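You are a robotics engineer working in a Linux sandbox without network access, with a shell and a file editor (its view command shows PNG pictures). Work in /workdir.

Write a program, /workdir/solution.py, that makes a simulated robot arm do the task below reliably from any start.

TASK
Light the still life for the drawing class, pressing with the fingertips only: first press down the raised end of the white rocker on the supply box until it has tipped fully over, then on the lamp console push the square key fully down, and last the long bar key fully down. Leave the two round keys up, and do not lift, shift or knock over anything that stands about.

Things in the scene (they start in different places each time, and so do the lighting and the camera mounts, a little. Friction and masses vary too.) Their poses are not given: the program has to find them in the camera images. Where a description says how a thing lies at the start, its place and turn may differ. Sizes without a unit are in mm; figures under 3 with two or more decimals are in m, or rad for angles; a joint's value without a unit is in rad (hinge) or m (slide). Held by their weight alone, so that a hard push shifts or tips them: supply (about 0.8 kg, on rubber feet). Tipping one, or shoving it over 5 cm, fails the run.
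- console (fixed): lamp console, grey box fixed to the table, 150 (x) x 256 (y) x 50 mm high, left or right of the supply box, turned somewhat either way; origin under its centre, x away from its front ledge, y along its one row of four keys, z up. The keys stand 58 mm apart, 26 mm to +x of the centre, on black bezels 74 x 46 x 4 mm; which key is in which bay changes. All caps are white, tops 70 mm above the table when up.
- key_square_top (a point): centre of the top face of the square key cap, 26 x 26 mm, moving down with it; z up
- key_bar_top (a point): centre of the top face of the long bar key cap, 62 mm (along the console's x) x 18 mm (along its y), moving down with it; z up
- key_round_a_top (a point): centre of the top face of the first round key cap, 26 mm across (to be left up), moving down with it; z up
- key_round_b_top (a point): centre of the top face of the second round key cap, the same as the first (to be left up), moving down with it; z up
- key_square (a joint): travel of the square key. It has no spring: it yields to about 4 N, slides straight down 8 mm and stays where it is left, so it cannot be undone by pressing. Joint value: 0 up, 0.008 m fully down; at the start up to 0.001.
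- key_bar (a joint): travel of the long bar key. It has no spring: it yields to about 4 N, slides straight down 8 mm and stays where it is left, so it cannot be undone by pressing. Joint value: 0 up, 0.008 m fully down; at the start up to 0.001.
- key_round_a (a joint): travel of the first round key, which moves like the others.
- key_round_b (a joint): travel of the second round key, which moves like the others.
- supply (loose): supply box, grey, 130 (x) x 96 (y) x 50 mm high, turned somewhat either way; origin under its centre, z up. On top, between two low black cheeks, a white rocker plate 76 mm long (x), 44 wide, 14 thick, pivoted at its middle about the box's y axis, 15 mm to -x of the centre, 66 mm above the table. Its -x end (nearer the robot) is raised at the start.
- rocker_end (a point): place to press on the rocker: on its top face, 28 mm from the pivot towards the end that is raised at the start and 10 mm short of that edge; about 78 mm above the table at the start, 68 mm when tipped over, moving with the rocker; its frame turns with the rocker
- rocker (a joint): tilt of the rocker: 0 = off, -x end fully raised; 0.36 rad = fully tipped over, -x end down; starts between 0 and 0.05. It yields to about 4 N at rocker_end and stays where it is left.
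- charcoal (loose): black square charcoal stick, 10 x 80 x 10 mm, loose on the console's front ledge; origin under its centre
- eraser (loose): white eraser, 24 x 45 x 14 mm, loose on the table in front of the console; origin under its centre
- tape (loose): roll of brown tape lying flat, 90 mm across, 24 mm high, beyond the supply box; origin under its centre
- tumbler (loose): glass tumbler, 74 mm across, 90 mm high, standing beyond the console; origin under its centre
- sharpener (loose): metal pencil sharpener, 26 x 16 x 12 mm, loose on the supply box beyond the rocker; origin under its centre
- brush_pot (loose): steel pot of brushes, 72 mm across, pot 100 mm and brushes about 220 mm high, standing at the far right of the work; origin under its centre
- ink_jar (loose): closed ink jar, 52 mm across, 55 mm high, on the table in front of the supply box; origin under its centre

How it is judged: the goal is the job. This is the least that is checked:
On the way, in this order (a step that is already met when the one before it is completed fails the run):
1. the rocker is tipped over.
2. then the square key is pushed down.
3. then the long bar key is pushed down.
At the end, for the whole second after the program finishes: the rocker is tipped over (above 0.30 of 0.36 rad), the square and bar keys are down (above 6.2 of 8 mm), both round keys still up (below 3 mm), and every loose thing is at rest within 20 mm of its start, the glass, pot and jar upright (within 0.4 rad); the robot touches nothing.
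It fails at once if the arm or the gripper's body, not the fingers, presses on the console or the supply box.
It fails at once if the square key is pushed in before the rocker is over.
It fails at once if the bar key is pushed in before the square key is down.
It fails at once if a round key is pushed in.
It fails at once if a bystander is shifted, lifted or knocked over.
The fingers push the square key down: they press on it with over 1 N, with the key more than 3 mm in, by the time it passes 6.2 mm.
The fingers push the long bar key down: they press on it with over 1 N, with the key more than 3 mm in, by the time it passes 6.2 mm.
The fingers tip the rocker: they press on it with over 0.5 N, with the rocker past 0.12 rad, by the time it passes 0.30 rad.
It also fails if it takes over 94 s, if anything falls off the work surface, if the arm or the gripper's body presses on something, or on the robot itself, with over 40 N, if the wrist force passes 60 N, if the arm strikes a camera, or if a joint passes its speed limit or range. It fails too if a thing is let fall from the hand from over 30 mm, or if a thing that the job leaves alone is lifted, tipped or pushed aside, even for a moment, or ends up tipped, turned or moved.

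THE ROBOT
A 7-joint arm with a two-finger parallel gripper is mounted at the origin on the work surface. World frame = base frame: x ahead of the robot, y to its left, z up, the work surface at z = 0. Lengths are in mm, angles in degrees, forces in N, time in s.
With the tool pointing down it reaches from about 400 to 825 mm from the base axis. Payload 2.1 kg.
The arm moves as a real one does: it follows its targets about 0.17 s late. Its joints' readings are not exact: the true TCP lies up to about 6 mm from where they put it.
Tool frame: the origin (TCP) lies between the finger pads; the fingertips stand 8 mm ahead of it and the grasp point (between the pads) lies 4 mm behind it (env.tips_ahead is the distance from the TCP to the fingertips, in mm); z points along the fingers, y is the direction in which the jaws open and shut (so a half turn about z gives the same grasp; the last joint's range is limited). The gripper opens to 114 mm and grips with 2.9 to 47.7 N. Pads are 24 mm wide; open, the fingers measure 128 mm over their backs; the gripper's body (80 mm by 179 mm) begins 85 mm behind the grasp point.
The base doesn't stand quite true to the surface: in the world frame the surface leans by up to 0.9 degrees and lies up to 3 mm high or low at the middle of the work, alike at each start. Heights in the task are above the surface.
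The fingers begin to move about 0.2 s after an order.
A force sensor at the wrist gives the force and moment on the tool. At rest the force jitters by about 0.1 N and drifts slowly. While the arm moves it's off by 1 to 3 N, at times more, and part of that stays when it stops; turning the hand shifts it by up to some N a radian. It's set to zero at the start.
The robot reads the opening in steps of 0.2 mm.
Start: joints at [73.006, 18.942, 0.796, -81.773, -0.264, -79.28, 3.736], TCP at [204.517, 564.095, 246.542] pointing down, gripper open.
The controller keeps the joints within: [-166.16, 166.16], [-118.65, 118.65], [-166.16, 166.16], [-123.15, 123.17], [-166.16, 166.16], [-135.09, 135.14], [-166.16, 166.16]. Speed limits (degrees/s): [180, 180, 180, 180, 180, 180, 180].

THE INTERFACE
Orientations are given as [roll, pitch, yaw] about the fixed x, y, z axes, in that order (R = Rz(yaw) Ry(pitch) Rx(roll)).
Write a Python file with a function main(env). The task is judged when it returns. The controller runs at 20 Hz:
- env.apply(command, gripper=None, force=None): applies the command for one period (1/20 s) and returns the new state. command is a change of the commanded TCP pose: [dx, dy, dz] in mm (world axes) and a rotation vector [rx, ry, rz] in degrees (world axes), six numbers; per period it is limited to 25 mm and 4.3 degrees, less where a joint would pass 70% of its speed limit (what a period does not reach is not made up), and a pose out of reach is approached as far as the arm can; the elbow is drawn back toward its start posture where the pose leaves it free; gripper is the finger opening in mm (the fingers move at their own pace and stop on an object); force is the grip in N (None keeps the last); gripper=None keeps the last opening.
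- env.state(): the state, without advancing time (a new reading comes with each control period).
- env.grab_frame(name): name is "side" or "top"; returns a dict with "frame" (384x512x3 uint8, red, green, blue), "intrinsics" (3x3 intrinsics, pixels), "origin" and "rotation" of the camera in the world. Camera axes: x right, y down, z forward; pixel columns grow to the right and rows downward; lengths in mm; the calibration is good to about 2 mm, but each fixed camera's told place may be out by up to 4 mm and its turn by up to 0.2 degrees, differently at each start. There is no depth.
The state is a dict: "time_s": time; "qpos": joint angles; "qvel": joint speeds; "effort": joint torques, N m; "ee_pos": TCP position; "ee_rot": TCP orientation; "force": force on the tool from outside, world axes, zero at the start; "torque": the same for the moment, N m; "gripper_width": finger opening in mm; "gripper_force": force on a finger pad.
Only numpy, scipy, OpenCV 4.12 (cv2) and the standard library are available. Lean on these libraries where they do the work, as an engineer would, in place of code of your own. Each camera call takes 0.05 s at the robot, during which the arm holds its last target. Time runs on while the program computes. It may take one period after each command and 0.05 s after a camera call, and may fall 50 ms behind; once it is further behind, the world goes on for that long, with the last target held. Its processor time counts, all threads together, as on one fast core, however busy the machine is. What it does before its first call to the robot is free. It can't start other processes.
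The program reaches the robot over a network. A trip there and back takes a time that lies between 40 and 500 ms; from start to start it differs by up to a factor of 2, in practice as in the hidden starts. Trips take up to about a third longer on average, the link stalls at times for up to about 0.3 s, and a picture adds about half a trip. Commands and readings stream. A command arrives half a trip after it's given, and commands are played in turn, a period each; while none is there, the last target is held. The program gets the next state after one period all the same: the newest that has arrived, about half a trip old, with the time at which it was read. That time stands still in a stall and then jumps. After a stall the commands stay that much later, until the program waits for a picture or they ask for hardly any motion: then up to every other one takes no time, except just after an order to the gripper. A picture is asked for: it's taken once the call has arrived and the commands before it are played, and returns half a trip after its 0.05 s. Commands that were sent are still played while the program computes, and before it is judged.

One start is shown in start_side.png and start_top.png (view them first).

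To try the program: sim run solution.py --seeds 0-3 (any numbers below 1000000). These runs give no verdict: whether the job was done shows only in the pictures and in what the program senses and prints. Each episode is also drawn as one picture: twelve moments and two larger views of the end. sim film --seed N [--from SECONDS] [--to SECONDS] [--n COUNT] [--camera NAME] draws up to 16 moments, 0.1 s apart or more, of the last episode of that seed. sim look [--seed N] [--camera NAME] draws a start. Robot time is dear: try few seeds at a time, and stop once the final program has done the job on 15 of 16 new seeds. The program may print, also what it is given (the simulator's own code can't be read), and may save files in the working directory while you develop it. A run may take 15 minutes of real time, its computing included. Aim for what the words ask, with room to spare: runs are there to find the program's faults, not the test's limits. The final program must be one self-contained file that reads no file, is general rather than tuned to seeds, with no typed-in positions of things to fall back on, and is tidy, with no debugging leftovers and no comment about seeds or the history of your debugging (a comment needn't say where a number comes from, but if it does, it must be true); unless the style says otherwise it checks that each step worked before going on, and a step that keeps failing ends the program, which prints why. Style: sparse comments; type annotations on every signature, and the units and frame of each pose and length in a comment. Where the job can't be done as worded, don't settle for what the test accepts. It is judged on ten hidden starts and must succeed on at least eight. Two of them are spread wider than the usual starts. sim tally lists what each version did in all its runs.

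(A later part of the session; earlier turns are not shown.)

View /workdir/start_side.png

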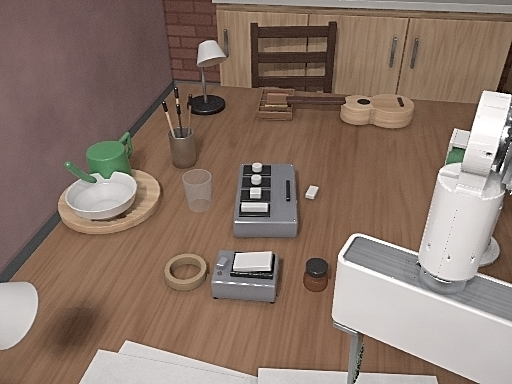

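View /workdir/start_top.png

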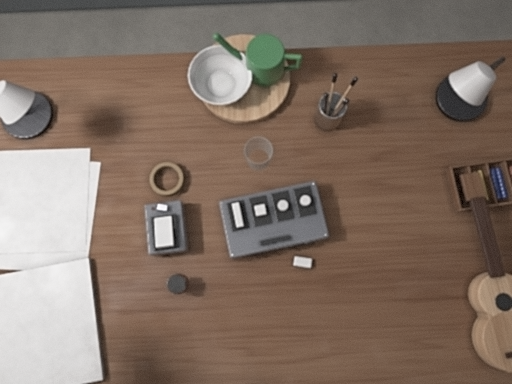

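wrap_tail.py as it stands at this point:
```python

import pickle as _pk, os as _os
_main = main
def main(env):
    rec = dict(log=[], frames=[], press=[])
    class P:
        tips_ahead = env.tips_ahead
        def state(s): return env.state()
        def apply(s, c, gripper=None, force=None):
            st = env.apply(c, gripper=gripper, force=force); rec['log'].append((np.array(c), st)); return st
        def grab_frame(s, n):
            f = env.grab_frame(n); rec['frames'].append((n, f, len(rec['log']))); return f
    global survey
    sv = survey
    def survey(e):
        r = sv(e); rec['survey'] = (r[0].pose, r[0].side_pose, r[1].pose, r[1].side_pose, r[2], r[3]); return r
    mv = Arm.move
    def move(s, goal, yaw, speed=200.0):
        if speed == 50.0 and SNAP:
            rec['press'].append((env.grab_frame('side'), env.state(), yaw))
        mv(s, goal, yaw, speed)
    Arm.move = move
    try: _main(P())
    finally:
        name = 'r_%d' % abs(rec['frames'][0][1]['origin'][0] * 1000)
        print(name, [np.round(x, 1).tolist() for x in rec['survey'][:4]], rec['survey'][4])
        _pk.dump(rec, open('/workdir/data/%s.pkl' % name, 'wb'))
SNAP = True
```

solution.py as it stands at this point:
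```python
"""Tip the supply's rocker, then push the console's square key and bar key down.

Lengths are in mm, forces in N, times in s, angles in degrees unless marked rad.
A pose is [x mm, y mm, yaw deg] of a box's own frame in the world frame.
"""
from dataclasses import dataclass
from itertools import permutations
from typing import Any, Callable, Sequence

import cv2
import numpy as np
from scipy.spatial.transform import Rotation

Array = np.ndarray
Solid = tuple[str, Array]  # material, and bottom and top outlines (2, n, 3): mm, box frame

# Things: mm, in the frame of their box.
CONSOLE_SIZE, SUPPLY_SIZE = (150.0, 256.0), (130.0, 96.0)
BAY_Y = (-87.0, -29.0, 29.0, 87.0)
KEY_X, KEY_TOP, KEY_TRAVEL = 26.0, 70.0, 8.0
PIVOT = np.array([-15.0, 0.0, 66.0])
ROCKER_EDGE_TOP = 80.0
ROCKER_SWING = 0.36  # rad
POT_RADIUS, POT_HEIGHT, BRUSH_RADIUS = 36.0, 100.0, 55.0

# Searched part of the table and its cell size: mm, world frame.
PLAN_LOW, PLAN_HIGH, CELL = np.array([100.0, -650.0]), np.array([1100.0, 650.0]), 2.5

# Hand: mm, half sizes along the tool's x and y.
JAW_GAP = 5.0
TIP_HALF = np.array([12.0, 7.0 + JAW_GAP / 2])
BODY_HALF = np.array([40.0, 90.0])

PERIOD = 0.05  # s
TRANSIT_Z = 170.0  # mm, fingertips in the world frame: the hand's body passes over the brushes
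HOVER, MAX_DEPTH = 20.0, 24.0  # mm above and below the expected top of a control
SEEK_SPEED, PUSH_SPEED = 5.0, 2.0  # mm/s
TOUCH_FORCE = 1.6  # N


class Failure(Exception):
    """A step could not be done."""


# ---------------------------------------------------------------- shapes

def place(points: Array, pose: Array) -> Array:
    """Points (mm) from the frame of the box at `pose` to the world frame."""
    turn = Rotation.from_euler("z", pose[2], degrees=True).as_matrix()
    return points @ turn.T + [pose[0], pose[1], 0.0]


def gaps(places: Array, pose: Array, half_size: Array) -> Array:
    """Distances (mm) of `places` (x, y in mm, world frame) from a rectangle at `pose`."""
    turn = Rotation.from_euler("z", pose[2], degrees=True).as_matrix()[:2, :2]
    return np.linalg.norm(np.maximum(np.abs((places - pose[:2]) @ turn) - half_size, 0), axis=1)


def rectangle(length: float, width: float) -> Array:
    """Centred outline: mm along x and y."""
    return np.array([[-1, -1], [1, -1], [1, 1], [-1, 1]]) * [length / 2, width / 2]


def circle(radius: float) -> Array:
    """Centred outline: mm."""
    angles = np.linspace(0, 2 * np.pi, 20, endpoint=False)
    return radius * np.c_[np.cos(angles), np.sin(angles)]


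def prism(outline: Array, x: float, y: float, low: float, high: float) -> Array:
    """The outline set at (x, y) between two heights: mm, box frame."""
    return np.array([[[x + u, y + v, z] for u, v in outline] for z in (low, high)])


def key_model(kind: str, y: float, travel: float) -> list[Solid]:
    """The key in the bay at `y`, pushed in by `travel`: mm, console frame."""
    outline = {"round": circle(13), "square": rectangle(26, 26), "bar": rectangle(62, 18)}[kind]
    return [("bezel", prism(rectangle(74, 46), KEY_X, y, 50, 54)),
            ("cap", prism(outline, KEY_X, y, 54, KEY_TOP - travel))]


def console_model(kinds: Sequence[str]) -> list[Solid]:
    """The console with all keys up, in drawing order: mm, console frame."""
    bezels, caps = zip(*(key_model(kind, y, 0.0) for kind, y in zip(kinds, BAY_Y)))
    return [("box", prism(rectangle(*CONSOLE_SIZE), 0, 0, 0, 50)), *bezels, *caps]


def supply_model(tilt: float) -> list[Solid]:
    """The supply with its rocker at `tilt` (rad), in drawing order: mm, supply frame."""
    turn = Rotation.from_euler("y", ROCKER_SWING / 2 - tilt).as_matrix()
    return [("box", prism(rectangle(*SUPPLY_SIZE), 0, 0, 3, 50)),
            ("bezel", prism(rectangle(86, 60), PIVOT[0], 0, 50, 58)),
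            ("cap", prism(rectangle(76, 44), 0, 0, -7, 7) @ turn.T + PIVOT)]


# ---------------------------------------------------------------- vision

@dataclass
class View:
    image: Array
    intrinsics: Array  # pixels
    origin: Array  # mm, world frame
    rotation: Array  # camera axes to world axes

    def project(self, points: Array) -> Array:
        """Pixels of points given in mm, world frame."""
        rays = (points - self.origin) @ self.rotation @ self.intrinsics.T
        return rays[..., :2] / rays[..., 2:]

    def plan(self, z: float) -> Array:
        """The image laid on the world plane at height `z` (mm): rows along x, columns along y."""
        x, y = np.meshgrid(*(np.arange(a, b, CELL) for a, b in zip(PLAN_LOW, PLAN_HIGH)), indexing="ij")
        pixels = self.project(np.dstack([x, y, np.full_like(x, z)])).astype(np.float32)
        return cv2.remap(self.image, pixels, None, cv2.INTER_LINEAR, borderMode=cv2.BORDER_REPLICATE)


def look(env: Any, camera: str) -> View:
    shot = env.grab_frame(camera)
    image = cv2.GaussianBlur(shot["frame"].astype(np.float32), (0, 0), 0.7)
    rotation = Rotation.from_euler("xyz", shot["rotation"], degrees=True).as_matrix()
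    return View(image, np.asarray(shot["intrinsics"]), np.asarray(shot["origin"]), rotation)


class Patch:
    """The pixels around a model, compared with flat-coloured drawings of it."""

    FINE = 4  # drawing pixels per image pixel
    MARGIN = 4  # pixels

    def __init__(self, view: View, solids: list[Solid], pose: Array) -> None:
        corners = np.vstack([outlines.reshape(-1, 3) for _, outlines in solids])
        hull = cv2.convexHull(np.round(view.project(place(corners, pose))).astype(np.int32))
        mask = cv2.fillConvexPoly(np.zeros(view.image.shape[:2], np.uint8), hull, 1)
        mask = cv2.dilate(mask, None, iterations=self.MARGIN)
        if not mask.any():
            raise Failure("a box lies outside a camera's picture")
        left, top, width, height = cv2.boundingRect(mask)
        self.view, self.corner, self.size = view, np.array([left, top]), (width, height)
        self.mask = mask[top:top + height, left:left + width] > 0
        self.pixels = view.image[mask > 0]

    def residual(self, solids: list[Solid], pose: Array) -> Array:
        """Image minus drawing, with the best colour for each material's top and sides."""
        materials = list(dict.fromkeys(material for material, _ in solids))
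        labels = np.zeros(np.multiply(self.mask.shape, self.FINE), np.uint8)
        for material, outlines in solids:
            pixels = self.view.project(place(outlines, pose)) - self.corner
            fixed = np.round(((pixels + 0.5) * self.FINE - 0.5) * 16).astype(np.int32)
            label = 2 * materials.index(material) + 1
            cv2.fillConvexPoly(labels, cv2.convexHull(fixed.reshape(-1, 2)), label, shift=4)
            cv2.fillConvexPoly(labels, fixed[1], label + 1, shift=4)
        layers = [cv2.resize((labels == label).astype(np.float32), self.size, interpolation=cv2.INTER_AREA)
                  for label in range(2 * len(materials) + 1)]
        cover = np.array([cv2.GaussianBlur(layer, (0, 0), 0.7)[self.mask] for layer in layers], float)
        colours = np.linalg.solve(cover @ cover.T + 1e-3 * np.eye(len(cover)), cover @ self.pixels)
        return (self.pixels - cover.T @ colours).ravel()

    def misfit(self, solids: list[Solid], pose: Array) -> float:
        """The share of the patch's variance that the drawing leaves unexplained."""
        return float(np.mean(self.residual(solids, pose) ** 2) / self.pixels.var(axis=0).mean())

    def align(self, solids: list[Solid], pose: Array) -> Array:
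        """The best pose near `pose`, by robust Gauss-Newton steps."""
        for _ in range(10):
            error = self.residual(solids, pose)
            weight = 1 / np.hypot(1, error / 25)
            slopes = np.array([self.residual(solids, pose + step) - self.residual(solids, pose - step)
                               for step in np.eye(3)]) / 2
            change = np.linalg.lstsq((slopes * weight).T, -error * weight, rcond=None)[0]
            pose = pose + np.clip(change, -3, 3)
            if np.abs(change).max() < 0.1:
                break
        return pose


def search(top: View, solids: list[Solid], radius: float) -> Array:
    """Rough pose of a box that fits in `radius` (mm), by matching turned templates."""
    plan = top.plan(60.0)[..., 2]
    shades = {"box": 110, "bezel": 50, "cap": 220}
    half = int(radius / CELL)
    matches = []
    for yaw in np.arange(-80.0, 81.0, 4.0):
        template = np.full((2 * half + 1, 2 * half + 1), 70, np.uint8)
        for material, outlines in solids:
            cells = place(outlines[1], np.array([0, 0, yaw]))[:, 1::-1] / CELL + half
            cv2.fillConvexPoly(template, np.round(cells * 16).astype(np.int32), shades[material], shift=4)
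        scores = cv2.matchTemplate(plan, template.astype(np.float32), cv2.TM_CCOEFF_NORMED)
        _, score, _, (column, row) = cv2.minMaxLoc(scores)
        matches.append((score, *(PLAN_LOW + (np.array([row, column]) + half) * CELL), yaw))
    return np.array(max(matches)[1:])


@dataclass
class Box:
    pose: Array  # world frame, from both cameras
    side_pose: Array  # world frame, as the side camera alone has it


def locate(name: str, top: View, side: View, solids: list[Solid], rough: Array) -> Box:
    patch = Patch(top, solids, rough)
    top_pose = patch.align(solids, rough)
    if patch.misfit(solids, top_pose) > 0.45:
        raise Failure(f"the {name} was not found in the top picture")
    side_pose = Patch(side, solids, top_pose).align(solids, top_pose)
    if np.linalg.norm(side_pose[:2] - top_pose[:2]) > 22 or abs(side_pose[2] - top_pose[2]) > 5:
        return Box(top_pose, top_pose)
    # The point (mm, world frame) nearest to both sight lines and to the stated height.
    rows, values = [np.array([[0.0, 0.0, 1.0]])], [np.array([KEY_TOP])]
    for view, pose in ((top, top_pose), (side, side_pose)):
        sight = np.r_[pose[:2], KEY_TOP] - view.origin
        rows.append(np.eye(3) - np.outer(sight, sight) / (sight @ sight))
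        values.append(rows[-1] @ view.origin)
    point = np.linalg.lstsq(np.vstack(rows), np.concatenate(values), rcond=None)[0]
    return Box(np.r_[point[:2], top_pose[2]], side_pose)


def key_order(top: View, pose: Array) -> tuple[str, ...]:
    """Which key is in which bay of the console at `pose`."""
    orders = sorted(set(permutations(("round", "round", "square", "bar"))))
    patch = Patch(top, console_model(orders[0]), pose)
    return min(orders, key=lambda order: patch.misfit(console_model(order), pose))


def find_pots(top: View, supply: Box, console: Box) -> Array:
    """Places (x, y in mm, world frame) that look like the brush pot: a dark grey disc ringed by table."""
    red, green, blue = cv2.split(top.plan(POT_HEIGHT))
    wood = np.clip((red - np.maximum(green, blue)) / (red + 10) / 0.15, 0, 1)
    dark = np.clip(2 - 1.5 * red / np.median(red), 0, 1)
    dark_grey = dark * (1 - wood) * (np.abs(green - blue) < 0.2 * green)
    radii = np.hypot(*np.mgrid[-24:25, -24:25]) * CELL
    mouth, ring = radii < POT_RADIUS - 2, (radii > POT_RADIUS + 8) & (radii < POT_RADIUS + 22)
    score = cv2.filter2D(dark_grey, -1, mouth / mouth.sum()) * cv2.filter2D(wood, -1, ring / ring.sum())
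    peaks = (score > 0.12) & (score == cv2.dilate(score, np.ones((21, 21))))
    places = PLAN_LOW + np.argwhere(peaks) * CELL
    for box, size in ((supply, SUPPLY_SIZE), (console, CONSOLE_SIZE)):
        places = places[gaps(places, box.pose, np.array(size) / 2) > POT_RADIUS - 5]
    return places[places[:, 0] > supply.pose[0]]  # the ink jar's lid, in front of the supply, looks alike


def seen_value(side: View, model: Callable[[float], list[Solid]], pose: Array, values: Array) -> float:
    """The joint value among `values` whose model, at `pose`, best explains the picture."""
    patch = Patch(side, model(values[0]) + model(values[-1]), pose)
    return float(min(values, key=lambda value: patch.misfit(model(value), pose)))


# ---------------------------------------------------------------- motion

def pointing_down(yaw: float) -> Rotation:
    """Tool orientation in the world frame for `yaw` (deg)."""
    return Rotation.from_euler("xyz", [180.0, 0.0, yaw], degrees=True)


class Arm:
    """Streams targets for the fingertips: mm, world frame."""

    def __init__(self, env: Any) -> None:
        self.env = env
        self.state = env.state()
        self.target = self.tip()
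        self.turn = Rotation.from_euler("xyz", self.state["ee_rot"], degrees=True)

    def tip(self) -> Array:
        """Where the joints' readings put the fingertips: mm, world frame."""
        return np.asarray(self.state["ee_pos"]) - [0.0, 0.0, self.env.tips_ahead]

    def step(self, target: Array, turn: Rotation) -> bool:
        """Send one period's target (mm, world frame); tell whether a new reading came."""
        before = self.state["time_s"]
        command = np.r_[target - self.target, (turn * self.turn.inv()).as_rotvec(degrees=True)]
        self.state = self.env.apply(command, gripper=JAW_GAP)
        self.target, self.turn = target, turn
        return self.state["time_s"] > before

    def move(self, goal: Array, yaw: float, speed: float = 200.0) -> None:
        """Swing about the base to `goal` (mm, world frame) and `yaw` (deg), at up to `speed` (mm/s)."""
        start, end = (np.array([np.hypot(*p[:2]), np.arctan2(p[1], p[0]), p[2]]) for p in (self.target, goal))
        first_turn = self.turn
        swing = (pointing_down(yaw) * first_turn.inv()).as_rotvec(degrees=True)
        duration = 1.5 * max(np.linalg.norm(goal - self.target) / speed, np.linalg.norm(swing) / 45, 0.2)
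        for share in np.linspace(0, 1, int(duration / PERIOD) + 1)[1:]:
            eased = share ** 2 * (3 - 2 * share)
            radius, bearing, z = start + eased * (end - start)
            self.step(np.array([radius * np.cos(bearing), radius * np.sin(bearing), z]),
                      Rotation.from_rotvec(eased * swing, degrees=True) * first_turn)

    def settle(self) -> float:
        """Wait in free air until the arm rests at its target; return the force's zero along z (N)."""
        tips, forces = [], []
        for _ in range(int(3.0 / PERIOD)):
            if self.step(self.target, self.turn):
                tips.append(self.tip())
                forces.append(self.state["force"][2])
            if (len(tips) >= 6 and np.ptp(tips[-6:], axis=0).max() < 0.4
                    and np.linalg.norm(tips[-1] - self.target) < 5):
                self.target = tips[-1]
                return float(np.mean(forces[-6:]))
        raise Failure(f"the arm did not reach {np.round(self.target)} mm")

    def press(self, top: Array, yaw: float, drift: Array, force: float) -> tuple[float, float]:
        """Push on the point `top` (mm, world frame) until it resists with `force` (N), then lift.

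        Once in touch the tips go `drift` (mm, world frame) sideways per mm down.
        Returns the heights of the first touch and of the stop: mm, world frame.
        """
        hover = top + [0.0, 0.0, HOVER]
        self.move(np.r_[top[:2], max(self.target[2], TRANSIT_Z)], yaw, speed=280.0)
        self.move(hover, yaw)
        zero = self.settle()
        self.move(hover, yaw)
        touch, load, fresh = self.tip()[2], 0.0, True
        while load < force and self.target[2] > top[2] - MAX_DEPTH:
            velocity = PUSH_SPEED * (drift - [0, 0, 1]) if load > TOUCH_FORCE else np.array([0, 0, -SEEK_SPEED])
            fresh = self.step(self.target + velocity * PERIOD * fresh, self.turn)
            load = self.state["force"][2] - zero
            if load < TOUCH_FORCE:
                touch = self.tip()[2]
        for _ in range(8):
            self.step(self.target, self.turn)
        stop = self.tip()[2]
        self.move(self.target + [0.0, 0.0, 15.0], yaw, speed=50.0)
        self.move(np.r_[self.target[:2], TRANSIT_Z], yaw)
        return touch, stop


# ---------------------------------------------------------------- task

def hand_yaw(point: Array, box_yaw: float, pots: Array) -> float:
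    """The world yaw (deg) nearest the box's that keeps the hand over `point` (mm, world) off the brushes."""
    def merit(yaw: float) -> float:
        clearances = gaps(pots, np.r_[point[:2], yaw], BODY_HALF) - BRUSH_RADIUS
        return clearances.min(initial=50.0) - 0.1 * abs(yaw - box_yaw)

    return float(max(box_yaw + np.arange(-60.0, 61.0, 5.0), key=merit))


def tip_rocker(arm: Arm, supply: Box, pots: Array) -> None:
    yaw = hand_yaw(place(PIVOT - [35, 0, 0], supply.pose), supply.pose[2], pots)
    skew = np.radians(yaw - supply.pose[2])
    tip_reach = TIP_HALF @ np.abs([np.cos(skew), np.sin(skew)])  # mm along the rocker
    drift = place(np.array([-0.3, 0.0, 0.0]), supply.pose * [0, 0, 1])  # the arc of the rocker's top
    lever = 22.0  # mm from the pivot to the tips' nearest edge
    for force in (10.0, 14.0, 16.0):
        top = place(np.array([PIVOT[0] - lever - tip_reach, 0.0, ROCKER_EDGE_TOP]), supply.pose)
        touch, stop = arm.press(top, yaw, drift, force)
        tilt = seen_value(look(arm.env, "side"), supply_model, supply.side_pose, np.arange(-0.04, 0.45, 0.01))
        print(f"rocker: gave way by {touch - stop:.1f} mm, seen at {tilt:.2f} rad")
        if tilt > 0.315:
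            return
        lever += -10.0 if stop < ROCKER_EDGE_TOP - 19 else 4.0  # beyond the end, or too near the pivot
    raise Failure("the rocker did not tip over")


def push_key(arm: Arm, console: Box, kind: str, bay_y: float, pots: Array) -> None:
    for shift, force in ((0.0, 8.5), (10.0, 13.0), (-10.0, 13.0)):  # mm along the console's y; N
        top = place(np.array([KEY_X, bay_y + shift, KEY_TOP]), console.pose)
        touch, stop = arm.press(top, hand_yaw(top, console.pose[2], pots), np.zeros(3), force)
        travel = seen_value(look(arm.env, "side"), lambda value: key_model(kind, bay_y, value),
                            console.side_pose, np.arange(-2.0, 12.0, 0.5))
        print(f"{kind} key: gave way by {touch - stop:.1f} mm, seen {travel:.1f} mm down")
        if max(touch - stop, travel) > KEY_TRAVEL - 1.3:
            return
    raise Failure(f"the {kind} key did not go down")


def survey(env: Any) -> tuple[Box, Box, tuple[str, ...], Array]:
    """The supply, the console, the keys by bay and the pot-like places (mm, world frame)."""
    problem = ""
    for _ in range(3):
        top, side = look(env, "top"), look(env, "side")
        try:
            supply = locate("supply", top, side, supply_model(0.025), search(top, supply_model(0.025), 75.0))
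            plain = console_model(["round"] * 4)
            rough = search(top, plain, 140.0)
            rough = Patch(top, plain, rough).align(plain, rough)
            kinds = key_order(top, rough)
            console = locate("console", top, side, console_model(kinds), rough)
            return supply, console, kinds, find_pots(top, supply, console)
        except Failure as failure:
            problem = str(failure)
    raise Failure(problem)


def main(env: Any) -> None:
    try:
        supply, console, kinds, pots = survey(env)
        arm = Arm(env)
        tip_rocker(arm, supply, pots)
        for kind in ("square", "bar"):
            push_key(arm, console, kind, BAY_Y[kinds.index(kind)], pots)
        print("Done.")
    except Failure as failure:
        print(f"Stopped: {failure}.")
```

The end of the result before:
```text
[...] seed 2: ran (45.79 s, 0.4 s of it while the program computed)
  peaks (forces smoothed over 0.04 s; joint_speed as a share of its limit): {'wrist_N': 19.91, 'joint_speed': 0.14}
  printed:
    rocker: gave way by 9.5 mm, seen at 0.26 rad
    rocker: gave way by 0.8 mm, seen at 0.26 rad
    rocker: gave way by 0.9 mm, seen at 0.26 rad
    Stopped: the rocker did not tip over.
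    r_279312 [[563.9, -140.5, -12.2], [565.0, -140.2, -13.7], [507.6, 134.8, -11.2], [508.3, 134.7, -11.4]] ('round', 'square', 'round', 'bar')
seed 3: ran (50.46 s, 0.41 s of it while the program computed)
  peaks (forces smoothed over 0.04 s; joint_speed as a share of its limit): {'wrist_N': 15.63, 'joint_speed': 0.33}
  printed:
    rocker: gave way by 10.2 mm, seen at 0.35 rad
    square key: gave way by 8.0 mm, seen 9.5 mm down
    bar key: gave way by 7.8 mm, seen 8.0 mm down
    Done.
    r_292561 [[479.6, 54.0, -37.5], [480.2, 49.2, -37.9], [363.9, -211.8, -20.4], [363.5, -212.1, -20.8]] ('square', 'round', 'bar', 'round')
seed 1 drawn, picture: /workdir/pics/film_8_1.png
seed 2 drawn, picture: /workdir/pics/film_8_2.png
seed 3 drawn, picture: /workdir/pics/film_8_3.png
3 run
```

```bash
cd /workdir; cat > a2.py <<'E'
import pickle,sys,glob
from solution import *
np.set_printoptions(precision=2,suppress=True,linewidth=200)
class E:
    def __init__(s,f): s.f=f
    def grab_frame(s,n): return s.f
def crop(f,p,r=35):
    x,y=np.round(look(E(f),'').project(p)).astype(int)
    return cv2.resize(f['frame'][y-r:y+r,x-r:x+r,::-1],None,fx=5,fy=5,interpolation=cv2.INTER_CUBIC),np.array([x-r,y-r])
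if __name__=='__main__':
  rows=[]
  for fn in sys.argv[1:]:
    d=pickle.load(open(fn,'rb'));sp=d['survey'][1];c=place(PIVOT,sp)
    row=[]
    for f in (d['frames'][1][1],d['press'][0][0],d['frames'][2][1]):
        im,o=crop(f,c);row.append(im)
    for f,t in((d['frames'][1][1],.02),(d['frames'][2][1],.36)):
        v=look(E(f),'');im,o=crop(f,c)
        for m,s in supply_model(t):
            for ring in s: cv2.polylines(im,[np.round((v.project(place(ring,sp))-o+.5)*5-.5).astype(np.int32)],True,(0,0,255),1)
        row.append(im);print(fn,seen_value(v,supply_model,sp,np.arange(-.1,.5,.01)))
    rows.append(np.hstack(row))
  cv2.imwrite('pics/a.png',np.vstack(rows))
E
python3 a2.py data/r_*.pkl
```

View /workdir/pics/a.png

```text
data/r_269668.pkl 0.019999999999999934
data/r_269668.pkl 0.33999999999999975
data/r_279312.pkl 0.00999999999999994
data/r_279312.pkl 0.2599999999999998
data/r_292561.pkl 0.019999999999999934
data/r_292561.pkl 0.34999999999999976
```

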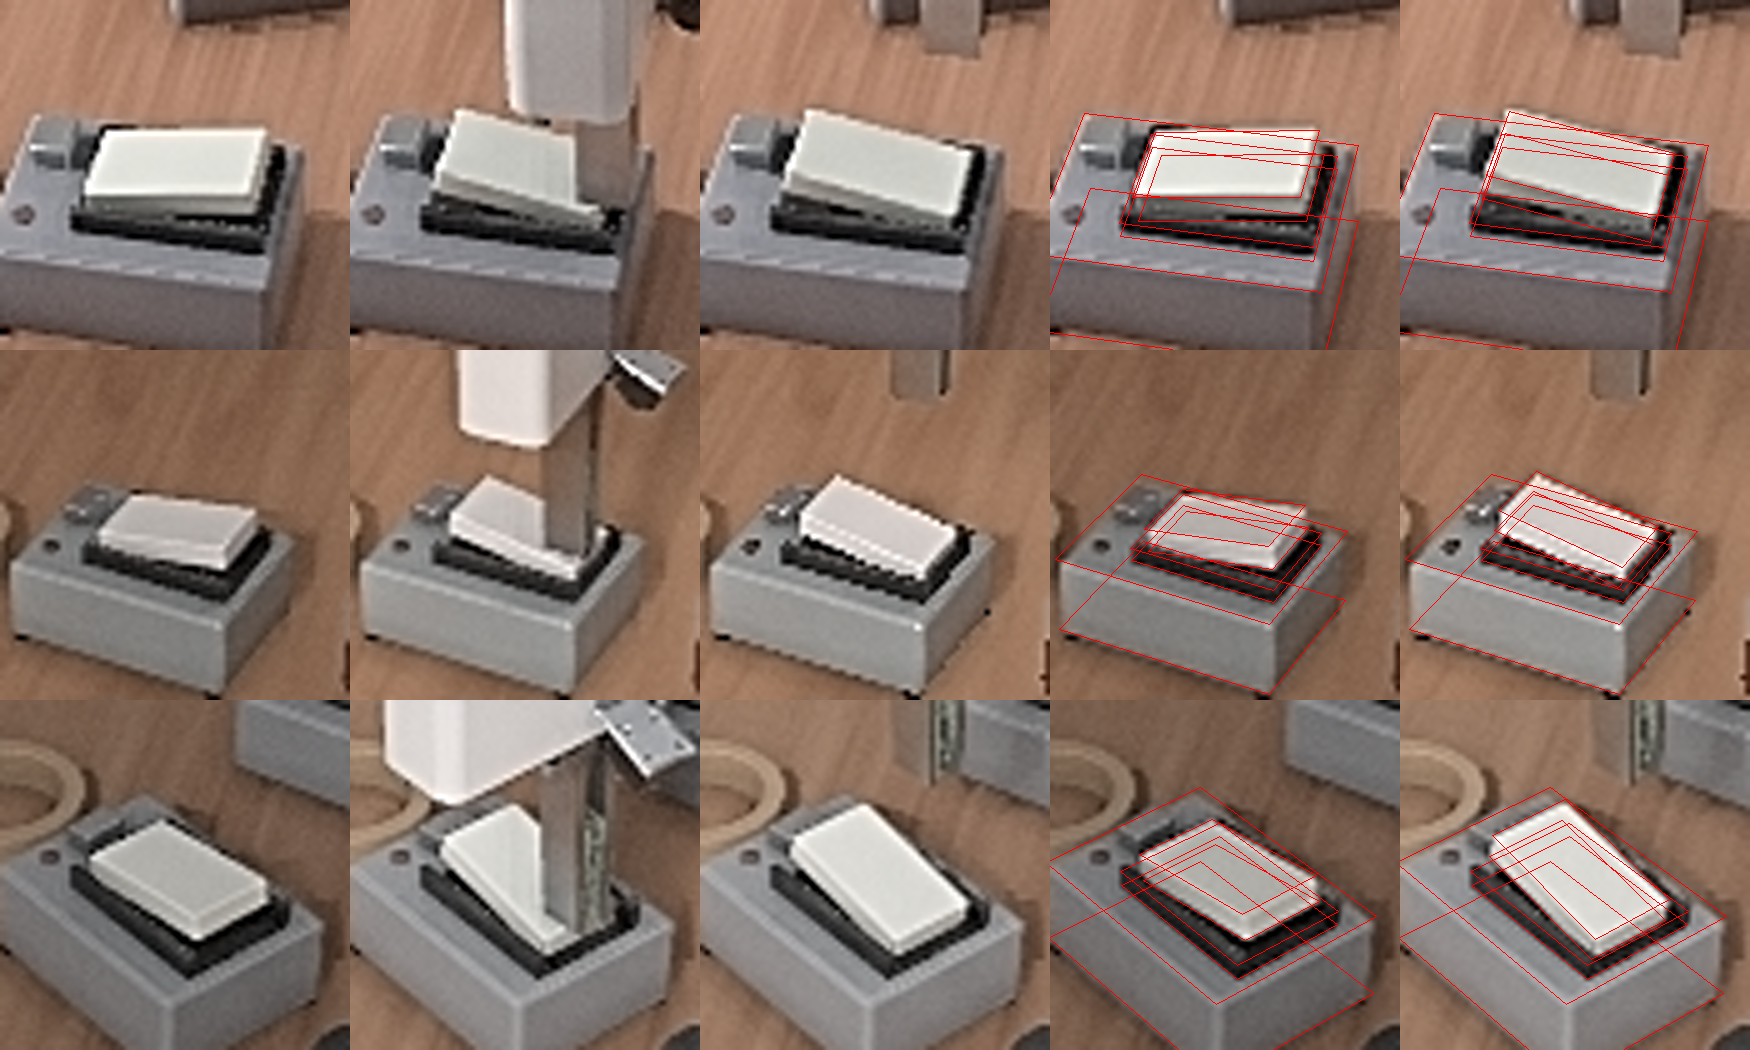

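```bash
cd /workdir; cat > a3.py <<'E'
from a2 import *
from scipy.optimize import minimize
D=[pickle.load(open(f,'rb')) for f in sorted(glob.glob('data/r_*.pkl'))]
def model(tilt,g):
    L,yo,yi,h,hb,Lb=g
    turn = Rotation.from_euler("y", .18 - tilt).as_matrix()
    ch=lambda s:("bezel",prism(rectangle(L,yo-yi),-15,s*(yo+yi)/2,50,h))
    return [("box", prism(rectangle(130,96), 0, 0, 3, 50)),("bezel",prism(rectangle(Lb,2*yo),-15,0,50,hb)),ch(-1),("cap", prism(rectangle(76, 44), 0, 0, -7, 7) @ turn.T + PIVOT),ch(1)]
g=np.array([86,30,24,60,53,86.])
S=[]
for d in D:
    for i,t in((1,.025),(2,.36)):
        v=look(E(d['frames'][i][1]),'');p=np.r_[d['survey'][1][:2],d['survey'][0][2]];S.append([v,Patch(v,model(t,g),p),p,t])
for it in range(3):
    for s in S: s[2]=s[1].align(model(s[3],g),s[2])
    for k in range(6):
        c=[g+np.eye(6)[k]*x for x in np.arange(-4,4.1,1)]
        c=[x for x in c if x[1]-x[2]>=2 and x[2]>=22 and x[4]>=50]
        g=min(c,key=lambda g:sum(s[1].misfit(model(s[3],g),s[2]) for s in S))
    print(g,sum(s[1].misfit(model(s[3],g),s[2]) for s in S))
for i,s in enumerate(S):
    p0=S[i//2*2][2]; d=D[i//2]
    print(s[2],d['survey'][0][2],[round(seen_value(s[0],lambda t:model(t,g),p,np.arange(-.1,.5,.01)),2) for p in (s[2],p0,np.r_[p0[:2],d['survey'][0][2]])])
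E
OMP_NUM_THREADS=1 python3 a3.py
```

```text
[86. 29. 25. 61. 50. 88.] 1.164339462592235
[86. 29. 25. 62. 50. 88.] 1.1507170653447545
[86. 29. 26. 63. 52. 88.] 1.149111053574671
[501.58 125.79   0.93] 0.43605285093396295 [0.02, 0.02, 0.02]
[502.   125.62   0.35] 0.43605285093396295 [0.37, 0.36, 0.37]
[ 565.72 -137.94  -11.8 ] -12.156254051259337 [-0.01, -0.01, -0.01]
[ 565.83 -138.23  -13.61] -12.156254051259337 [0.38, 0.38, 0.4]
[480.89  49.88 -37.7 ] -37.53219105764226 [0.01, 0.01, 0.01]
[481.43  49.96 -37.68] -37.53219105764226 [0.34, 0.34, 0.34]
```

```bash
cd /workdir; python3 - <<'E'
s=open('solution.py').read()
s=s.replace('''            ("bezel", prism(rectangle(86, 60), PIVOT[0], 0, 50, 58)),
            ("cap", prism(rectangle(76, 44), 0, 0, -7, 7) @ turn.T + PIVOT)]''','''            ("bezel", prism(rectangle(88, 58), PIVOT[0], 0, 50, 52)),
            ("bezel", prism(rectangle(86, 4), PIVOT[0], -27, 50, 62.5)),
            ("cap", prism(rectangle(76, 44), 0, 0, -7, 7) @ turn.T + PIVOT),
            ("bezel", prism(rectangle(86, 4), PIVOT[0], 27, 50, 62.5))]''')
s=s.replace('''    for force in (10.0, 14.0, 16.0):
''','''    for attempt, force in enumerate((10.0, 13.0, 15.0)):
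''').replace('''        if tilt > 0.315:
            return
''','''        on_its_stop = attempt > 0 and touch - stop < 2.0
        if tilt > 0.325 or (tilt > 0.24 and on_its_stop):
            return
''')
open('solution.py','w').write(s)
E
cat > a4.py <<'E'
from a2 import *
for fn in sys.argv[1:]:
    d=pickle.load(open(fn,'rb'));L=d['log']
    c=np.array([x for x,_ in L]);F=np.array([s['force'] for _,s in L]);P=np.array([s['ee_pos'] for _,s in L]);Q=np.array([s['qpos'] for _,s in L]);T=np.array([s['time_s'] for _,s in L])
    i=np.argmin(Q[:,3]);print(fn,'min q4',Q[i],'r',np.hypot(*P[i,:2]),P[i,2],'q range',Q.min(0),Q.max(0))
    idx=[k for _,_,k in d['frames'][2:]]
    a=0
    for b in idx:
        seg=np.arange(a,b);a=b;seg=seg[(P[seg,2]<105)]
        f0=F[seg[:15]].mean(0);m=seg[np.argmax(F[seg,2])]
        print('  t',T[seg[0]].round(1),T[m].round(1),'peak',F[m]-f0,'maxlat',np.abs(F[seg,:2]-f0[:2]).max(0),'zmin',(P[seg,2].min()-8).round(1))
        if fn==sys.argv[1] and b==idx[0]:
            for k in seg[::6]: print('     ',T[k].round(2),P[k]-[0,0,8],F[k]-f0)
E
python3 a4.py data/r_*.pkl
```

```text
data/r_269668.pkl min q4 [  26.9    13.42   -6.76 -112.51    1.76  -54.2    18.85] r 468.33888627245335 81.17056810049253 q range [ -21.96    6.97  -19.51 -112.51   -0.38  -79.11  -43.65] [ 72.93  28.67   0.99 -81.78   3.86 -54.14  19.74]
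  t 8.3 17.4 peak [-5.73  0.65 14.91] maxlat [5.94 1.27] zmin 71.9
      8.26 [451.55 132.18  96.84] [-0.04 -0.16  0.06]
      8.56 [451.47 132.15  95.01] [-0.13 -0.08 -0.09]
      8.85 [451.4  132.1   93.19] [ 0.11 -0.09  0.04]
      9.16 [451.4  132.09  91.61] [ 0.01 -0.02  0.24]
      9.46 [451.4  132.09  90.11] [ 0.    0.09 -0.38]
      9.76 [451.4  132.1   88.61] [-0.02 -0.03  0.34]
      10.06 [451.39 132.11  87.11] [0.11 0.09 0.16]
      10.35 [451.4  132.1   85.65] [-0.01 -0.24  0.25]
      10.65 [451.4  132.09  84.16] [0.12 0.01 0.11]
      10.95 [451.33 132.09  83.32] [0.09 0.41 3.47]
      11.26 [450.67 132.09  81.29] [-0.02  0.51  3.38]
      11.56 [450.36 132.11  79.89] [-1.19  0.3   3.3 ]
      11.86 [450.24 132.12  79.23] [-2.46  0.47  3.63]
      12.16 [450.14 132.14  78.65] [-3.11  0.57  3.72]
      12.46 [450.01 132.16  78.08] [-4.37  0.42  4.16]
      12.76 [450.26 132.14  77.64] [-4.8   0.77  4.76]
      13.06 [450.21 132.13  77.1 ] [-5.28  0.53  5.11]
      13.36 [450.11 132.13  76.48] [-4.99  0.61  5.19]
      13.66 [450.   132.11  75.87] [-4.91  0.71  5.08]
      13.95 [449.91 132.12  75.28] [-5.    0.77  4.88]
      14.26 [449.81 132.11  74.68] [-4.71  0.44  4.92]
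      14.56 [449.72 132.11  74.11] [-4.41  1.05  4.51]
      14.84 [449.64 132.09  73.57] [-3.89  0.85  4.71]
      15.16 [449.55 132.11  72.97] [-3.38  0.88  4.41]
      15.46 [449.49 132.12  72.53] [-3.02  0.7   5.23]
      15.76 [449.48 132.13  72.38] [-3.62  0.8   7.3 ]
      16.06 [449.48 132.14  72.23] [-4.12  0.48  9.47]
      16.35 [449.48 132.14  72.1 ] [-4.92  0.49 11.94]
      17.3 [449.5  132.17  71.96] [-5.94  0.71 14.64]
      17.6 [449.49 132.17  71.95] [-5.55  0.33 14.84]
      17.9 [448.76 130.72  74.89] [ 0.42  0.56 -0.13]
  t 21.7 32.8 peak [-1.1   1.6  11.87] maxlat [2.14 1.8 ] zmin 63.3
  t 35.6 46.1 peak [-1.23  1.82 11.4 ] maxlat [1.36 1.94] zmin 63.1
data/r_279312.pkl min q4 [  -7.64   18.74   -2.99 -105.33    1.09  -56.72    1.08] r 519.5977804292722 79.77296965667652 q range [  -7.84   13.21  -20.75 -105.33   -0.27  -79.18   -2.55] [ 72.91  19.87   0.99 -81.77   5.63 -55.93   3.8 ]
  t 9.4 18.3 peak [-6.43  2.94 13.98] maxlat [6.63 3.1 ] zmin 71.7
  t 22.9 30.3 peak [-2.94  1.6  17.03] maxlat [3.16 1.87] zmin 71.2
  t 35.0 43.1 peak [-3.49  2.11 19.71] maxlat [3.66 2.27] zmin 70.3
data/r_292561.pkl min q4 [ -15.98   11.43   -5.69 -116.63    1.35  -52.38    3.09] r 441.61110798582183 70.46601926707554 q range [ -28.45    3.89  -21.8  -116.63   -0.27  -79.13  -24.32] [ 72.93  18.94   0.99 -81.78   4.77 -52.12  52.18]
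  t 9.4 18.2 peak [-5.81  3.   14.4 ] maxlat [6.11 3.74] zmin 71.6
  t 22.9 34.0 peak [-1.09  2.7  14.23] maxlat [1.28 2.72] zmin 60.4
  t 37.2 47.4 peak [-0.79  1.57 13.63] maxlat [1.39 2.  ] zmin 61.8
```

```bash
cd /workdir; python3 - <<'E'
s=open('solution.py').read()
a=s.index('# ---------------------------------------------------------------- motion');b=s.index('def survey')
s=s[:a]+'''# ---------------------------------------------------------------- motion

def hand_turn(tip: Array, yaw: float) -> Rotation:
    """World orientation of the tool with its tips at `tip` (mm, world frame) and `yaw` (deg).

    It points down, but leans near the base so that the wrist stays within reach.
    """
    radius = np.hypot(tip[0], tip[1])
    lean = np.clip((INNER_REACH - radius) / WRIST_TO_TIPS, 0.0, 0.2)  # rad
    axis = np.array([-tip[1], tip[0], 0.0]) / radius
    return Rotation.from_rotvec(lean * axis) * Rotation.from_euler("xyz", [180.0, 0.0, yaw], degrees=True)


class Arm:
    """Streams targets for the fingertips: mm, world frame."""

    def __init__(self, env: Any) -> None:
        self.env = env
        self.state = env.state()
        self.ahead = np.array([0.0, 0.0, env.tips_ahead])  # mm, tool frame
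        self.turn = Rotation.from_euler("xyz", self.state["ee_rot"], degrees=True)
        self.target = self.tip()

    def tip(self) -> Array:
        """Where the joints' readings put the fingertips: mm, world frame."""
        return self.state["ee_pos"] + self.turn.apply(self.ahead)

    def step(self, target: Array, turn: Rotation) -> bool:
        """Send one period's target (mm, world frame); tell whether a new reading came."""
        before = self.state["time_s"]
        shift = target - turn.apply(self.ahead) - self.target + self.turn.apply(self.ahead)
        swing = (turn * self.turn.inv()).as_rotvec(degrees=True)
        self.state = self.env.apply(np.r_[shift, swing], gripper=JAW_GAP)
        self.target, self.turn = target, turn
        return self.state["time_s"] > before

    def move(self, goal: Array, yaw: float, speed: float = 200.0) -> None:
        """Swing about the base to `goal` (mm, world frame) and `yaw` (deg), at about `speed` (mm/s)."""
        start, end = (np.array([np.hypot(*p[:2]), np.arctan2(p[1], p[0]), p[2]]) for p in (self.target, goal))
        first_turn = self.turn
        swing = (hand_turn(goal, yaw) * first_turn.inv()).as_rotvec(degrees=True)
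        duration = 1.5 * max(np.linalg.norm(goal - self.target) / speed, np.linalg.norm(swing) / TURN_SPEED, 0.2)
        for share in np.linspace(0, 1, int(duration / PERIOD) + 1)[1:]:
            eased = share ** 2 * (3 - 2 * share)
            radius, bearing, z = start + eased * (end - start)
            self.step(np.array([radius * np.cos(bearing), radius * np.sin(bearing), z]),
                      Rotation.from_rotvec(eased * swing, degrees=True) * first_turn)

    def arrive(self, goal: Array, yaw: float) -> float:
        """Come to rest in free air at `goal` (mm, world frame); return the force's zero along z (N)."""
        for _ in range(3):
            self.move(goal, yaw)
            tips, forces = deque(maxlen=6), deque(maxlen=6)
            for _ in range(int(3.0 / PERIOD)):
                if self.step(self.target, self.turn):
                    tips.append(self.tip())
                    forces.append(self.state["force"][2])
                at_rest = len(tips) == tips.maxlen and np.ptp(tips, axis=0).max() < REST_SPREAD
                if at_rest and np.linalg.norm(self.tip() - goal) < ARRIVAL_ERROR:
                    self.target = self.tip()
                    self.move(goal, yaw)
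                    return float(np.mean(forces))
            self.target = self.tip()
        raise Failure(f"the arm did not reach {np.round(goal)} mm")

    def press(self, top: Array, yaw: float, slant: Array, force: float) -> tuple[float, float]:
        """Push through `top` (mm, world frame) until it resists with `force` (N), then lift clear.

        The tips go `slant` (mm, world frame) sideways for each mm down.
        Returns the heights of the first touch and of the stop: mm, world frame.
        """
        down = slant - [0.0, 0.0, 1.0]
        hover = top - HOVER * down
        self.move(np.r_[hover[:2], max(self.target[2], TRANSIT_Z)], yaw, TRANSIT_SPEED)
        zero = self.arrive(hover, yaw)
        touch, load, fresh = hover[2], 0.0, True
        while load < force and self.target[2] > top[2] - MAX_DEPTH:
            speed = PUSH_SPEED if load > TOUCH_FORCE else SEEK_SPEED
            fresh = self.step(self.target + down * (speed * PERIOD if fresh else 0.0), self.turn)
            load = self.state["force"][2] - zero
            if load < TOUCH_FORCE:
                touch = self.tip()[2]
        for _ in range(int(DWELL / PERIOD)):
            self.step(self.target, self.turn)
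        stop = self.tip()[2]
        self.move(np.r_[self.target[:2], hover[2]], yaw, LIFT_SPEED)
        self.move(np.r_[self.target[:2], TRANSIT_Z], yaw)
        return touch, stop


# ---------------------------------------------------------------- task

def hand_yaw(point: Array, box_yaw: float, pots: Array) -> float:
    """The world yaw (deg) nearest the box's that keeps the hand, over `point`, clear of `pots` (mm, world frame)."""
    def merit(yaw: float) -> float:
        clearances = gaps(pots, np.r_[point[:2], yaw], BODY_HALF) - BRUSH_RADIUS
        return clearances.min(initial=AMPLE_CLEARANCE) - 0.1 * abs(yaw - box_yaw)

    return float(max(box_yaw + np.arange(-60.0, 61.0, 5.0), key=merit))


def tip_rocker(arm: Arm, supply: Box, pots: Array) -> None:
    """Tip the rocker, keeping clear of `pots` (mm, world frame)."""
    lever = 22.0  # mm from the pivot to the tips' nearest edge, along the supply's -x
    yaw = hand_yaw(place(PIVOT - [lever + TIP_HALF[0], 0, 0], supply.pose), supply.pose[2], pots)
    skew = np.radians(yaw - supply.pose[2])
    tip_half = TIP_HALF @ np.abs([np.cos(skew), np.sin(skew)])  # mm along the supply's x
    slant = place(np.array([-ROCKER_SLANT, 0.0, 0.0]), supply.pose * [0, 0, 1])
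    for attempt, force in enumerate(ROCKER_FORCES):
        top = place(np.array([PIVOT[0] - lever - tip_half, 0.0, ROCKER_EDGE_TOP]), supply.pose)  # mm, world frame
        touch, stop = arm.press(top, yaw, slant, force)
        tilt = seen_value(look(arm.env, "side"), supply_model, supply.side_pose, np.arange(-0.04, 0.45, 0.01))
        print(f"rocker: gave way by {touch - stop:.1f} mm, seen at {tilt:.2f} rad")
        unmoved = attempt > 0 and touch - stop < 2.0  # mm: a harder push met the same stop
        if tilt > (0.24 if unmoved else 0.325):  # rad
            return
        missed = stop < PIVOT[2] - 5.0  # mm: the tips went past the rocker's end
        lever += -10.0 if missed else 3.0
    raise Failure("the rocker did not tip over")


def push_key(arm: Arm, console: Box, kind: str, bay_y: float, pots: Array) -> None:
    """Push down the key at `bay_y` (mm, console frame), keeping clear of `pots` (mm, world frame)."""
    for shift, force in zip(KEY_SHIFTS, KEY_FORCES):
        top = place(np.array([KEY_X, bay_y + shift, KEY_TOP]), console.pose)  # mm, world frame
        touch, stop = arm.press(top, hand_yaw(top, console.pose[2], pots), np.zeros(3), force)
        depths = np.arange(-2.0, 12.0, 0.5)  # mm along the console's -z
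        seen = seen_value(look(arm.env, "side"), partial(key_model, kind, bay_y), console.side_pose, depths)
        print(f"{kind} key: gave way by {touch - stop:.1f} mm, seen {seen:.1f} mm down")
        if abs(touch - stop - KEY_TRAVEL) < TRAVEL_ERROR or seen > KEY_TRAVEL - TRAVEL_ERROR:
            return
    raise Failure(f"the {kind} key did not go down")


'''+s[b:]
a=s.index('# Hand: mm');b=s.index('class Failure')
s=s[:a]+'''# Hand: mm, tool frame; half sizes are along x and y.
JAW_GAP = 5.0
TIP_HALF = np.array([12.0, 7.0 + JAW_GAP / 2])
BODY_HALF = np.array([40.0, 90.0])
WRIST_TO_TIPS = 300.0

# Paths of the fingertips: mm, world frame.
INNER_REACH = 430.0  # from the base axis
TRANSIT_Z = 170.0  # the hand's body passes over the brushes
HOVER, MAX_DEPTH = 20.0, 24.0  # above and below the expected top of a control
AMPLE_CLEARANCE = 50.0
REST_SPREAD, ARRIVAL_ERROR, TRAVEL_ERROR = 0.4, 4.0, 1.3
ROCKER_SLANT = 0.3  # sideways per mm down: follows the arc of the rocker's top

PERIOD, DWELL = 0.05, 0.4  # s
TRANSIT_SPEED, LIFT_SPEED, SEEK_SPEED, PUSH_SPEED = 280.0, 60.0, 5.0, 2.0  # mm/s
TURN_SPEED = 45.0  # deg/s
TOUCH_FORCE = 1.6  # N
ROCKER_FORCES, KEY_FORCES = (10.0, 13.0, 15.0), (8.5, 13.0, 13.0)  # N, by attempt
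KEY_SHIFTS = (0.0, 10.0, -10.0)  # mm along the console's y, by attempt


'''+s[b:]
s=s.replace('from dataclasses import dataclass\n','from collections import deque\nfrom dataclasses import dataclass\nfrom functools import partial\n')
s=s.replace('return min(orders, key=lambda order: patch.misfit(console_model(order), pose))','return orders[np.argmin([patch.misfit(console_model(order), pose) for order in orders])]')
s=s.replace('return float(min(values, key=lambda value: patch.misfit(model(value), pose)))','return float(values[np.argmin([patch.misfit(model(value), pose) for value in values])])')
s=s.replace('''rough: Array) -> Box:
''','''rough: Array) -> Box:
    """Refine the `rough` pose (mm, deg; world frame) of a box in both pictures."""
''').replace("abs(side_pose[2] - top_pose[2]) > 5:","abs(side_pose[2] - top_pose[2]) > 5:  # mm, deg")
s=s.replace("    pose: Array  # world frame, from both cameras\n    side_pose: Array  # world frame, as","    pose: Array  # mm, deg; world frame, from both cameras\n    side_pose: Array  # mm, deg; world frame, as")
s=s.replace('''            supply = locate("supply", top, side, supply_model(0.025), search(top, supply_model(0.025), 75.0))
''','''            raised = supply_model(0.025)
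            supply = locate("supply", top, side, raised, search(top, raised, 75.0))
''')
open('solution.py','w').write(s)
E
sed -i 's/speed == 50.0/speed == LIFT_SPEED/' wrap_tail.py; mkdir -p data/old; mv data/r_* data/old; cat solution.py wrap_tail.py > dev.py; sim run dev.py --seeds 2,6,11,58 || true
```

```text
seed 2: ran (47.78 s, 0.4 s of it while the program computed)
  peaks (forces smoothed over 0.04 s; joint_speed as a share of its limit): {'wrist_N': 12.44, 'joint_speed': 0.18}
  printed:
    rocker: gave way by 9.5 mm, seen at 0.42 rad
    square key: gave way by 7.3 mm, seen 10.0 mm down
    bar key: gave way by 7.7 mm, seen 9.0 mm down
    Done.
    r_279312 [[564.6, -139.7, -12.4], [565.8, -137.5, -10.9], [507.6, 134.8, -11.2], [508.3, 134.7, -11.4]] ('round', 'square', 'round', 'bar')
seed 6: ran (46.43 s, 0.43 s of it while the program computed)
  peaks (forces smoothed over 0.04 s; joint_speed as a share of its limit): {'wrist_N': 13.5, 'joint_speed': 0.3}
  printed:
    rocker: gave way by 9.4 mm, seen at 0.43 rad
    square key: gave way by 7.7 mm, seen 8.5 mm down
    bar key: gave way by 7.4 mm, seen 8.0 mm down
    Done.
    r_306711 [[414.3, -192.6, 5.9], [414.6, -190.9, 6.7], [453.6, 88.7, -16.2], [455.0, 87.6, -16.6]] ('round', 'round', 'square', 'bar')
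seed 11: ran (47.28 s, 0.56 s of it while the program computed)
  peaks (forces smoothed over 0.04 s; joint_speed as a share of its limit): {'wrist_N': 14.7, 'joint_speed': 0.2}
  printed:
    rocker: gave way by 10.3 mm, seen at 0.36 rad
    square key: gave way by 7.7 mm, seen 9.0 mm down
    bar key: gave way by 8.0 mm, seen 9.5 mm down
    Done.
    r_276583 [[502.9, -30.4, -26.8], [508.1, -34.8, -26.3], [558.3, 242.3, -30.9], [563.8, 237.1, -31.5]] ('round', 'square', 'round', 'bar')
seed 58: ran (48.29 s, 0.46 s of it while the program computed)
  peaks (forces smoothed over 0.04 s; joint_speed as a share of its limit): {'wrist_N': 14.05, 'joint_speed': 0.18}
  printed:
    rocker: gave way by 10.4 mm, seen at 0.36 rad
    square key: gave way by 8.2 mm, seen 8.5 mm down
    bar key: gave way by 7.7 mm, seen 9.0 mm down
    Done.
    r_276303 [[550.5, -87.3, -21.6], [551.4, -86.7, -20.7], [551.0, 189.4, -28.1], [551.5, 189.0, -28.8]] ('bar', 'round', 'round', 'square')
seed 2 drawn, picture: /workdir/pics/film_12_2.png
seed 6 drawn, picture: /workdir/pics/film_12_6.png
seed 11 drawn, picture: /workdir/pics/film_12_11.png
seed 58 drawn, picture: /workdir/pics/film_12_58.png
4 run
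```

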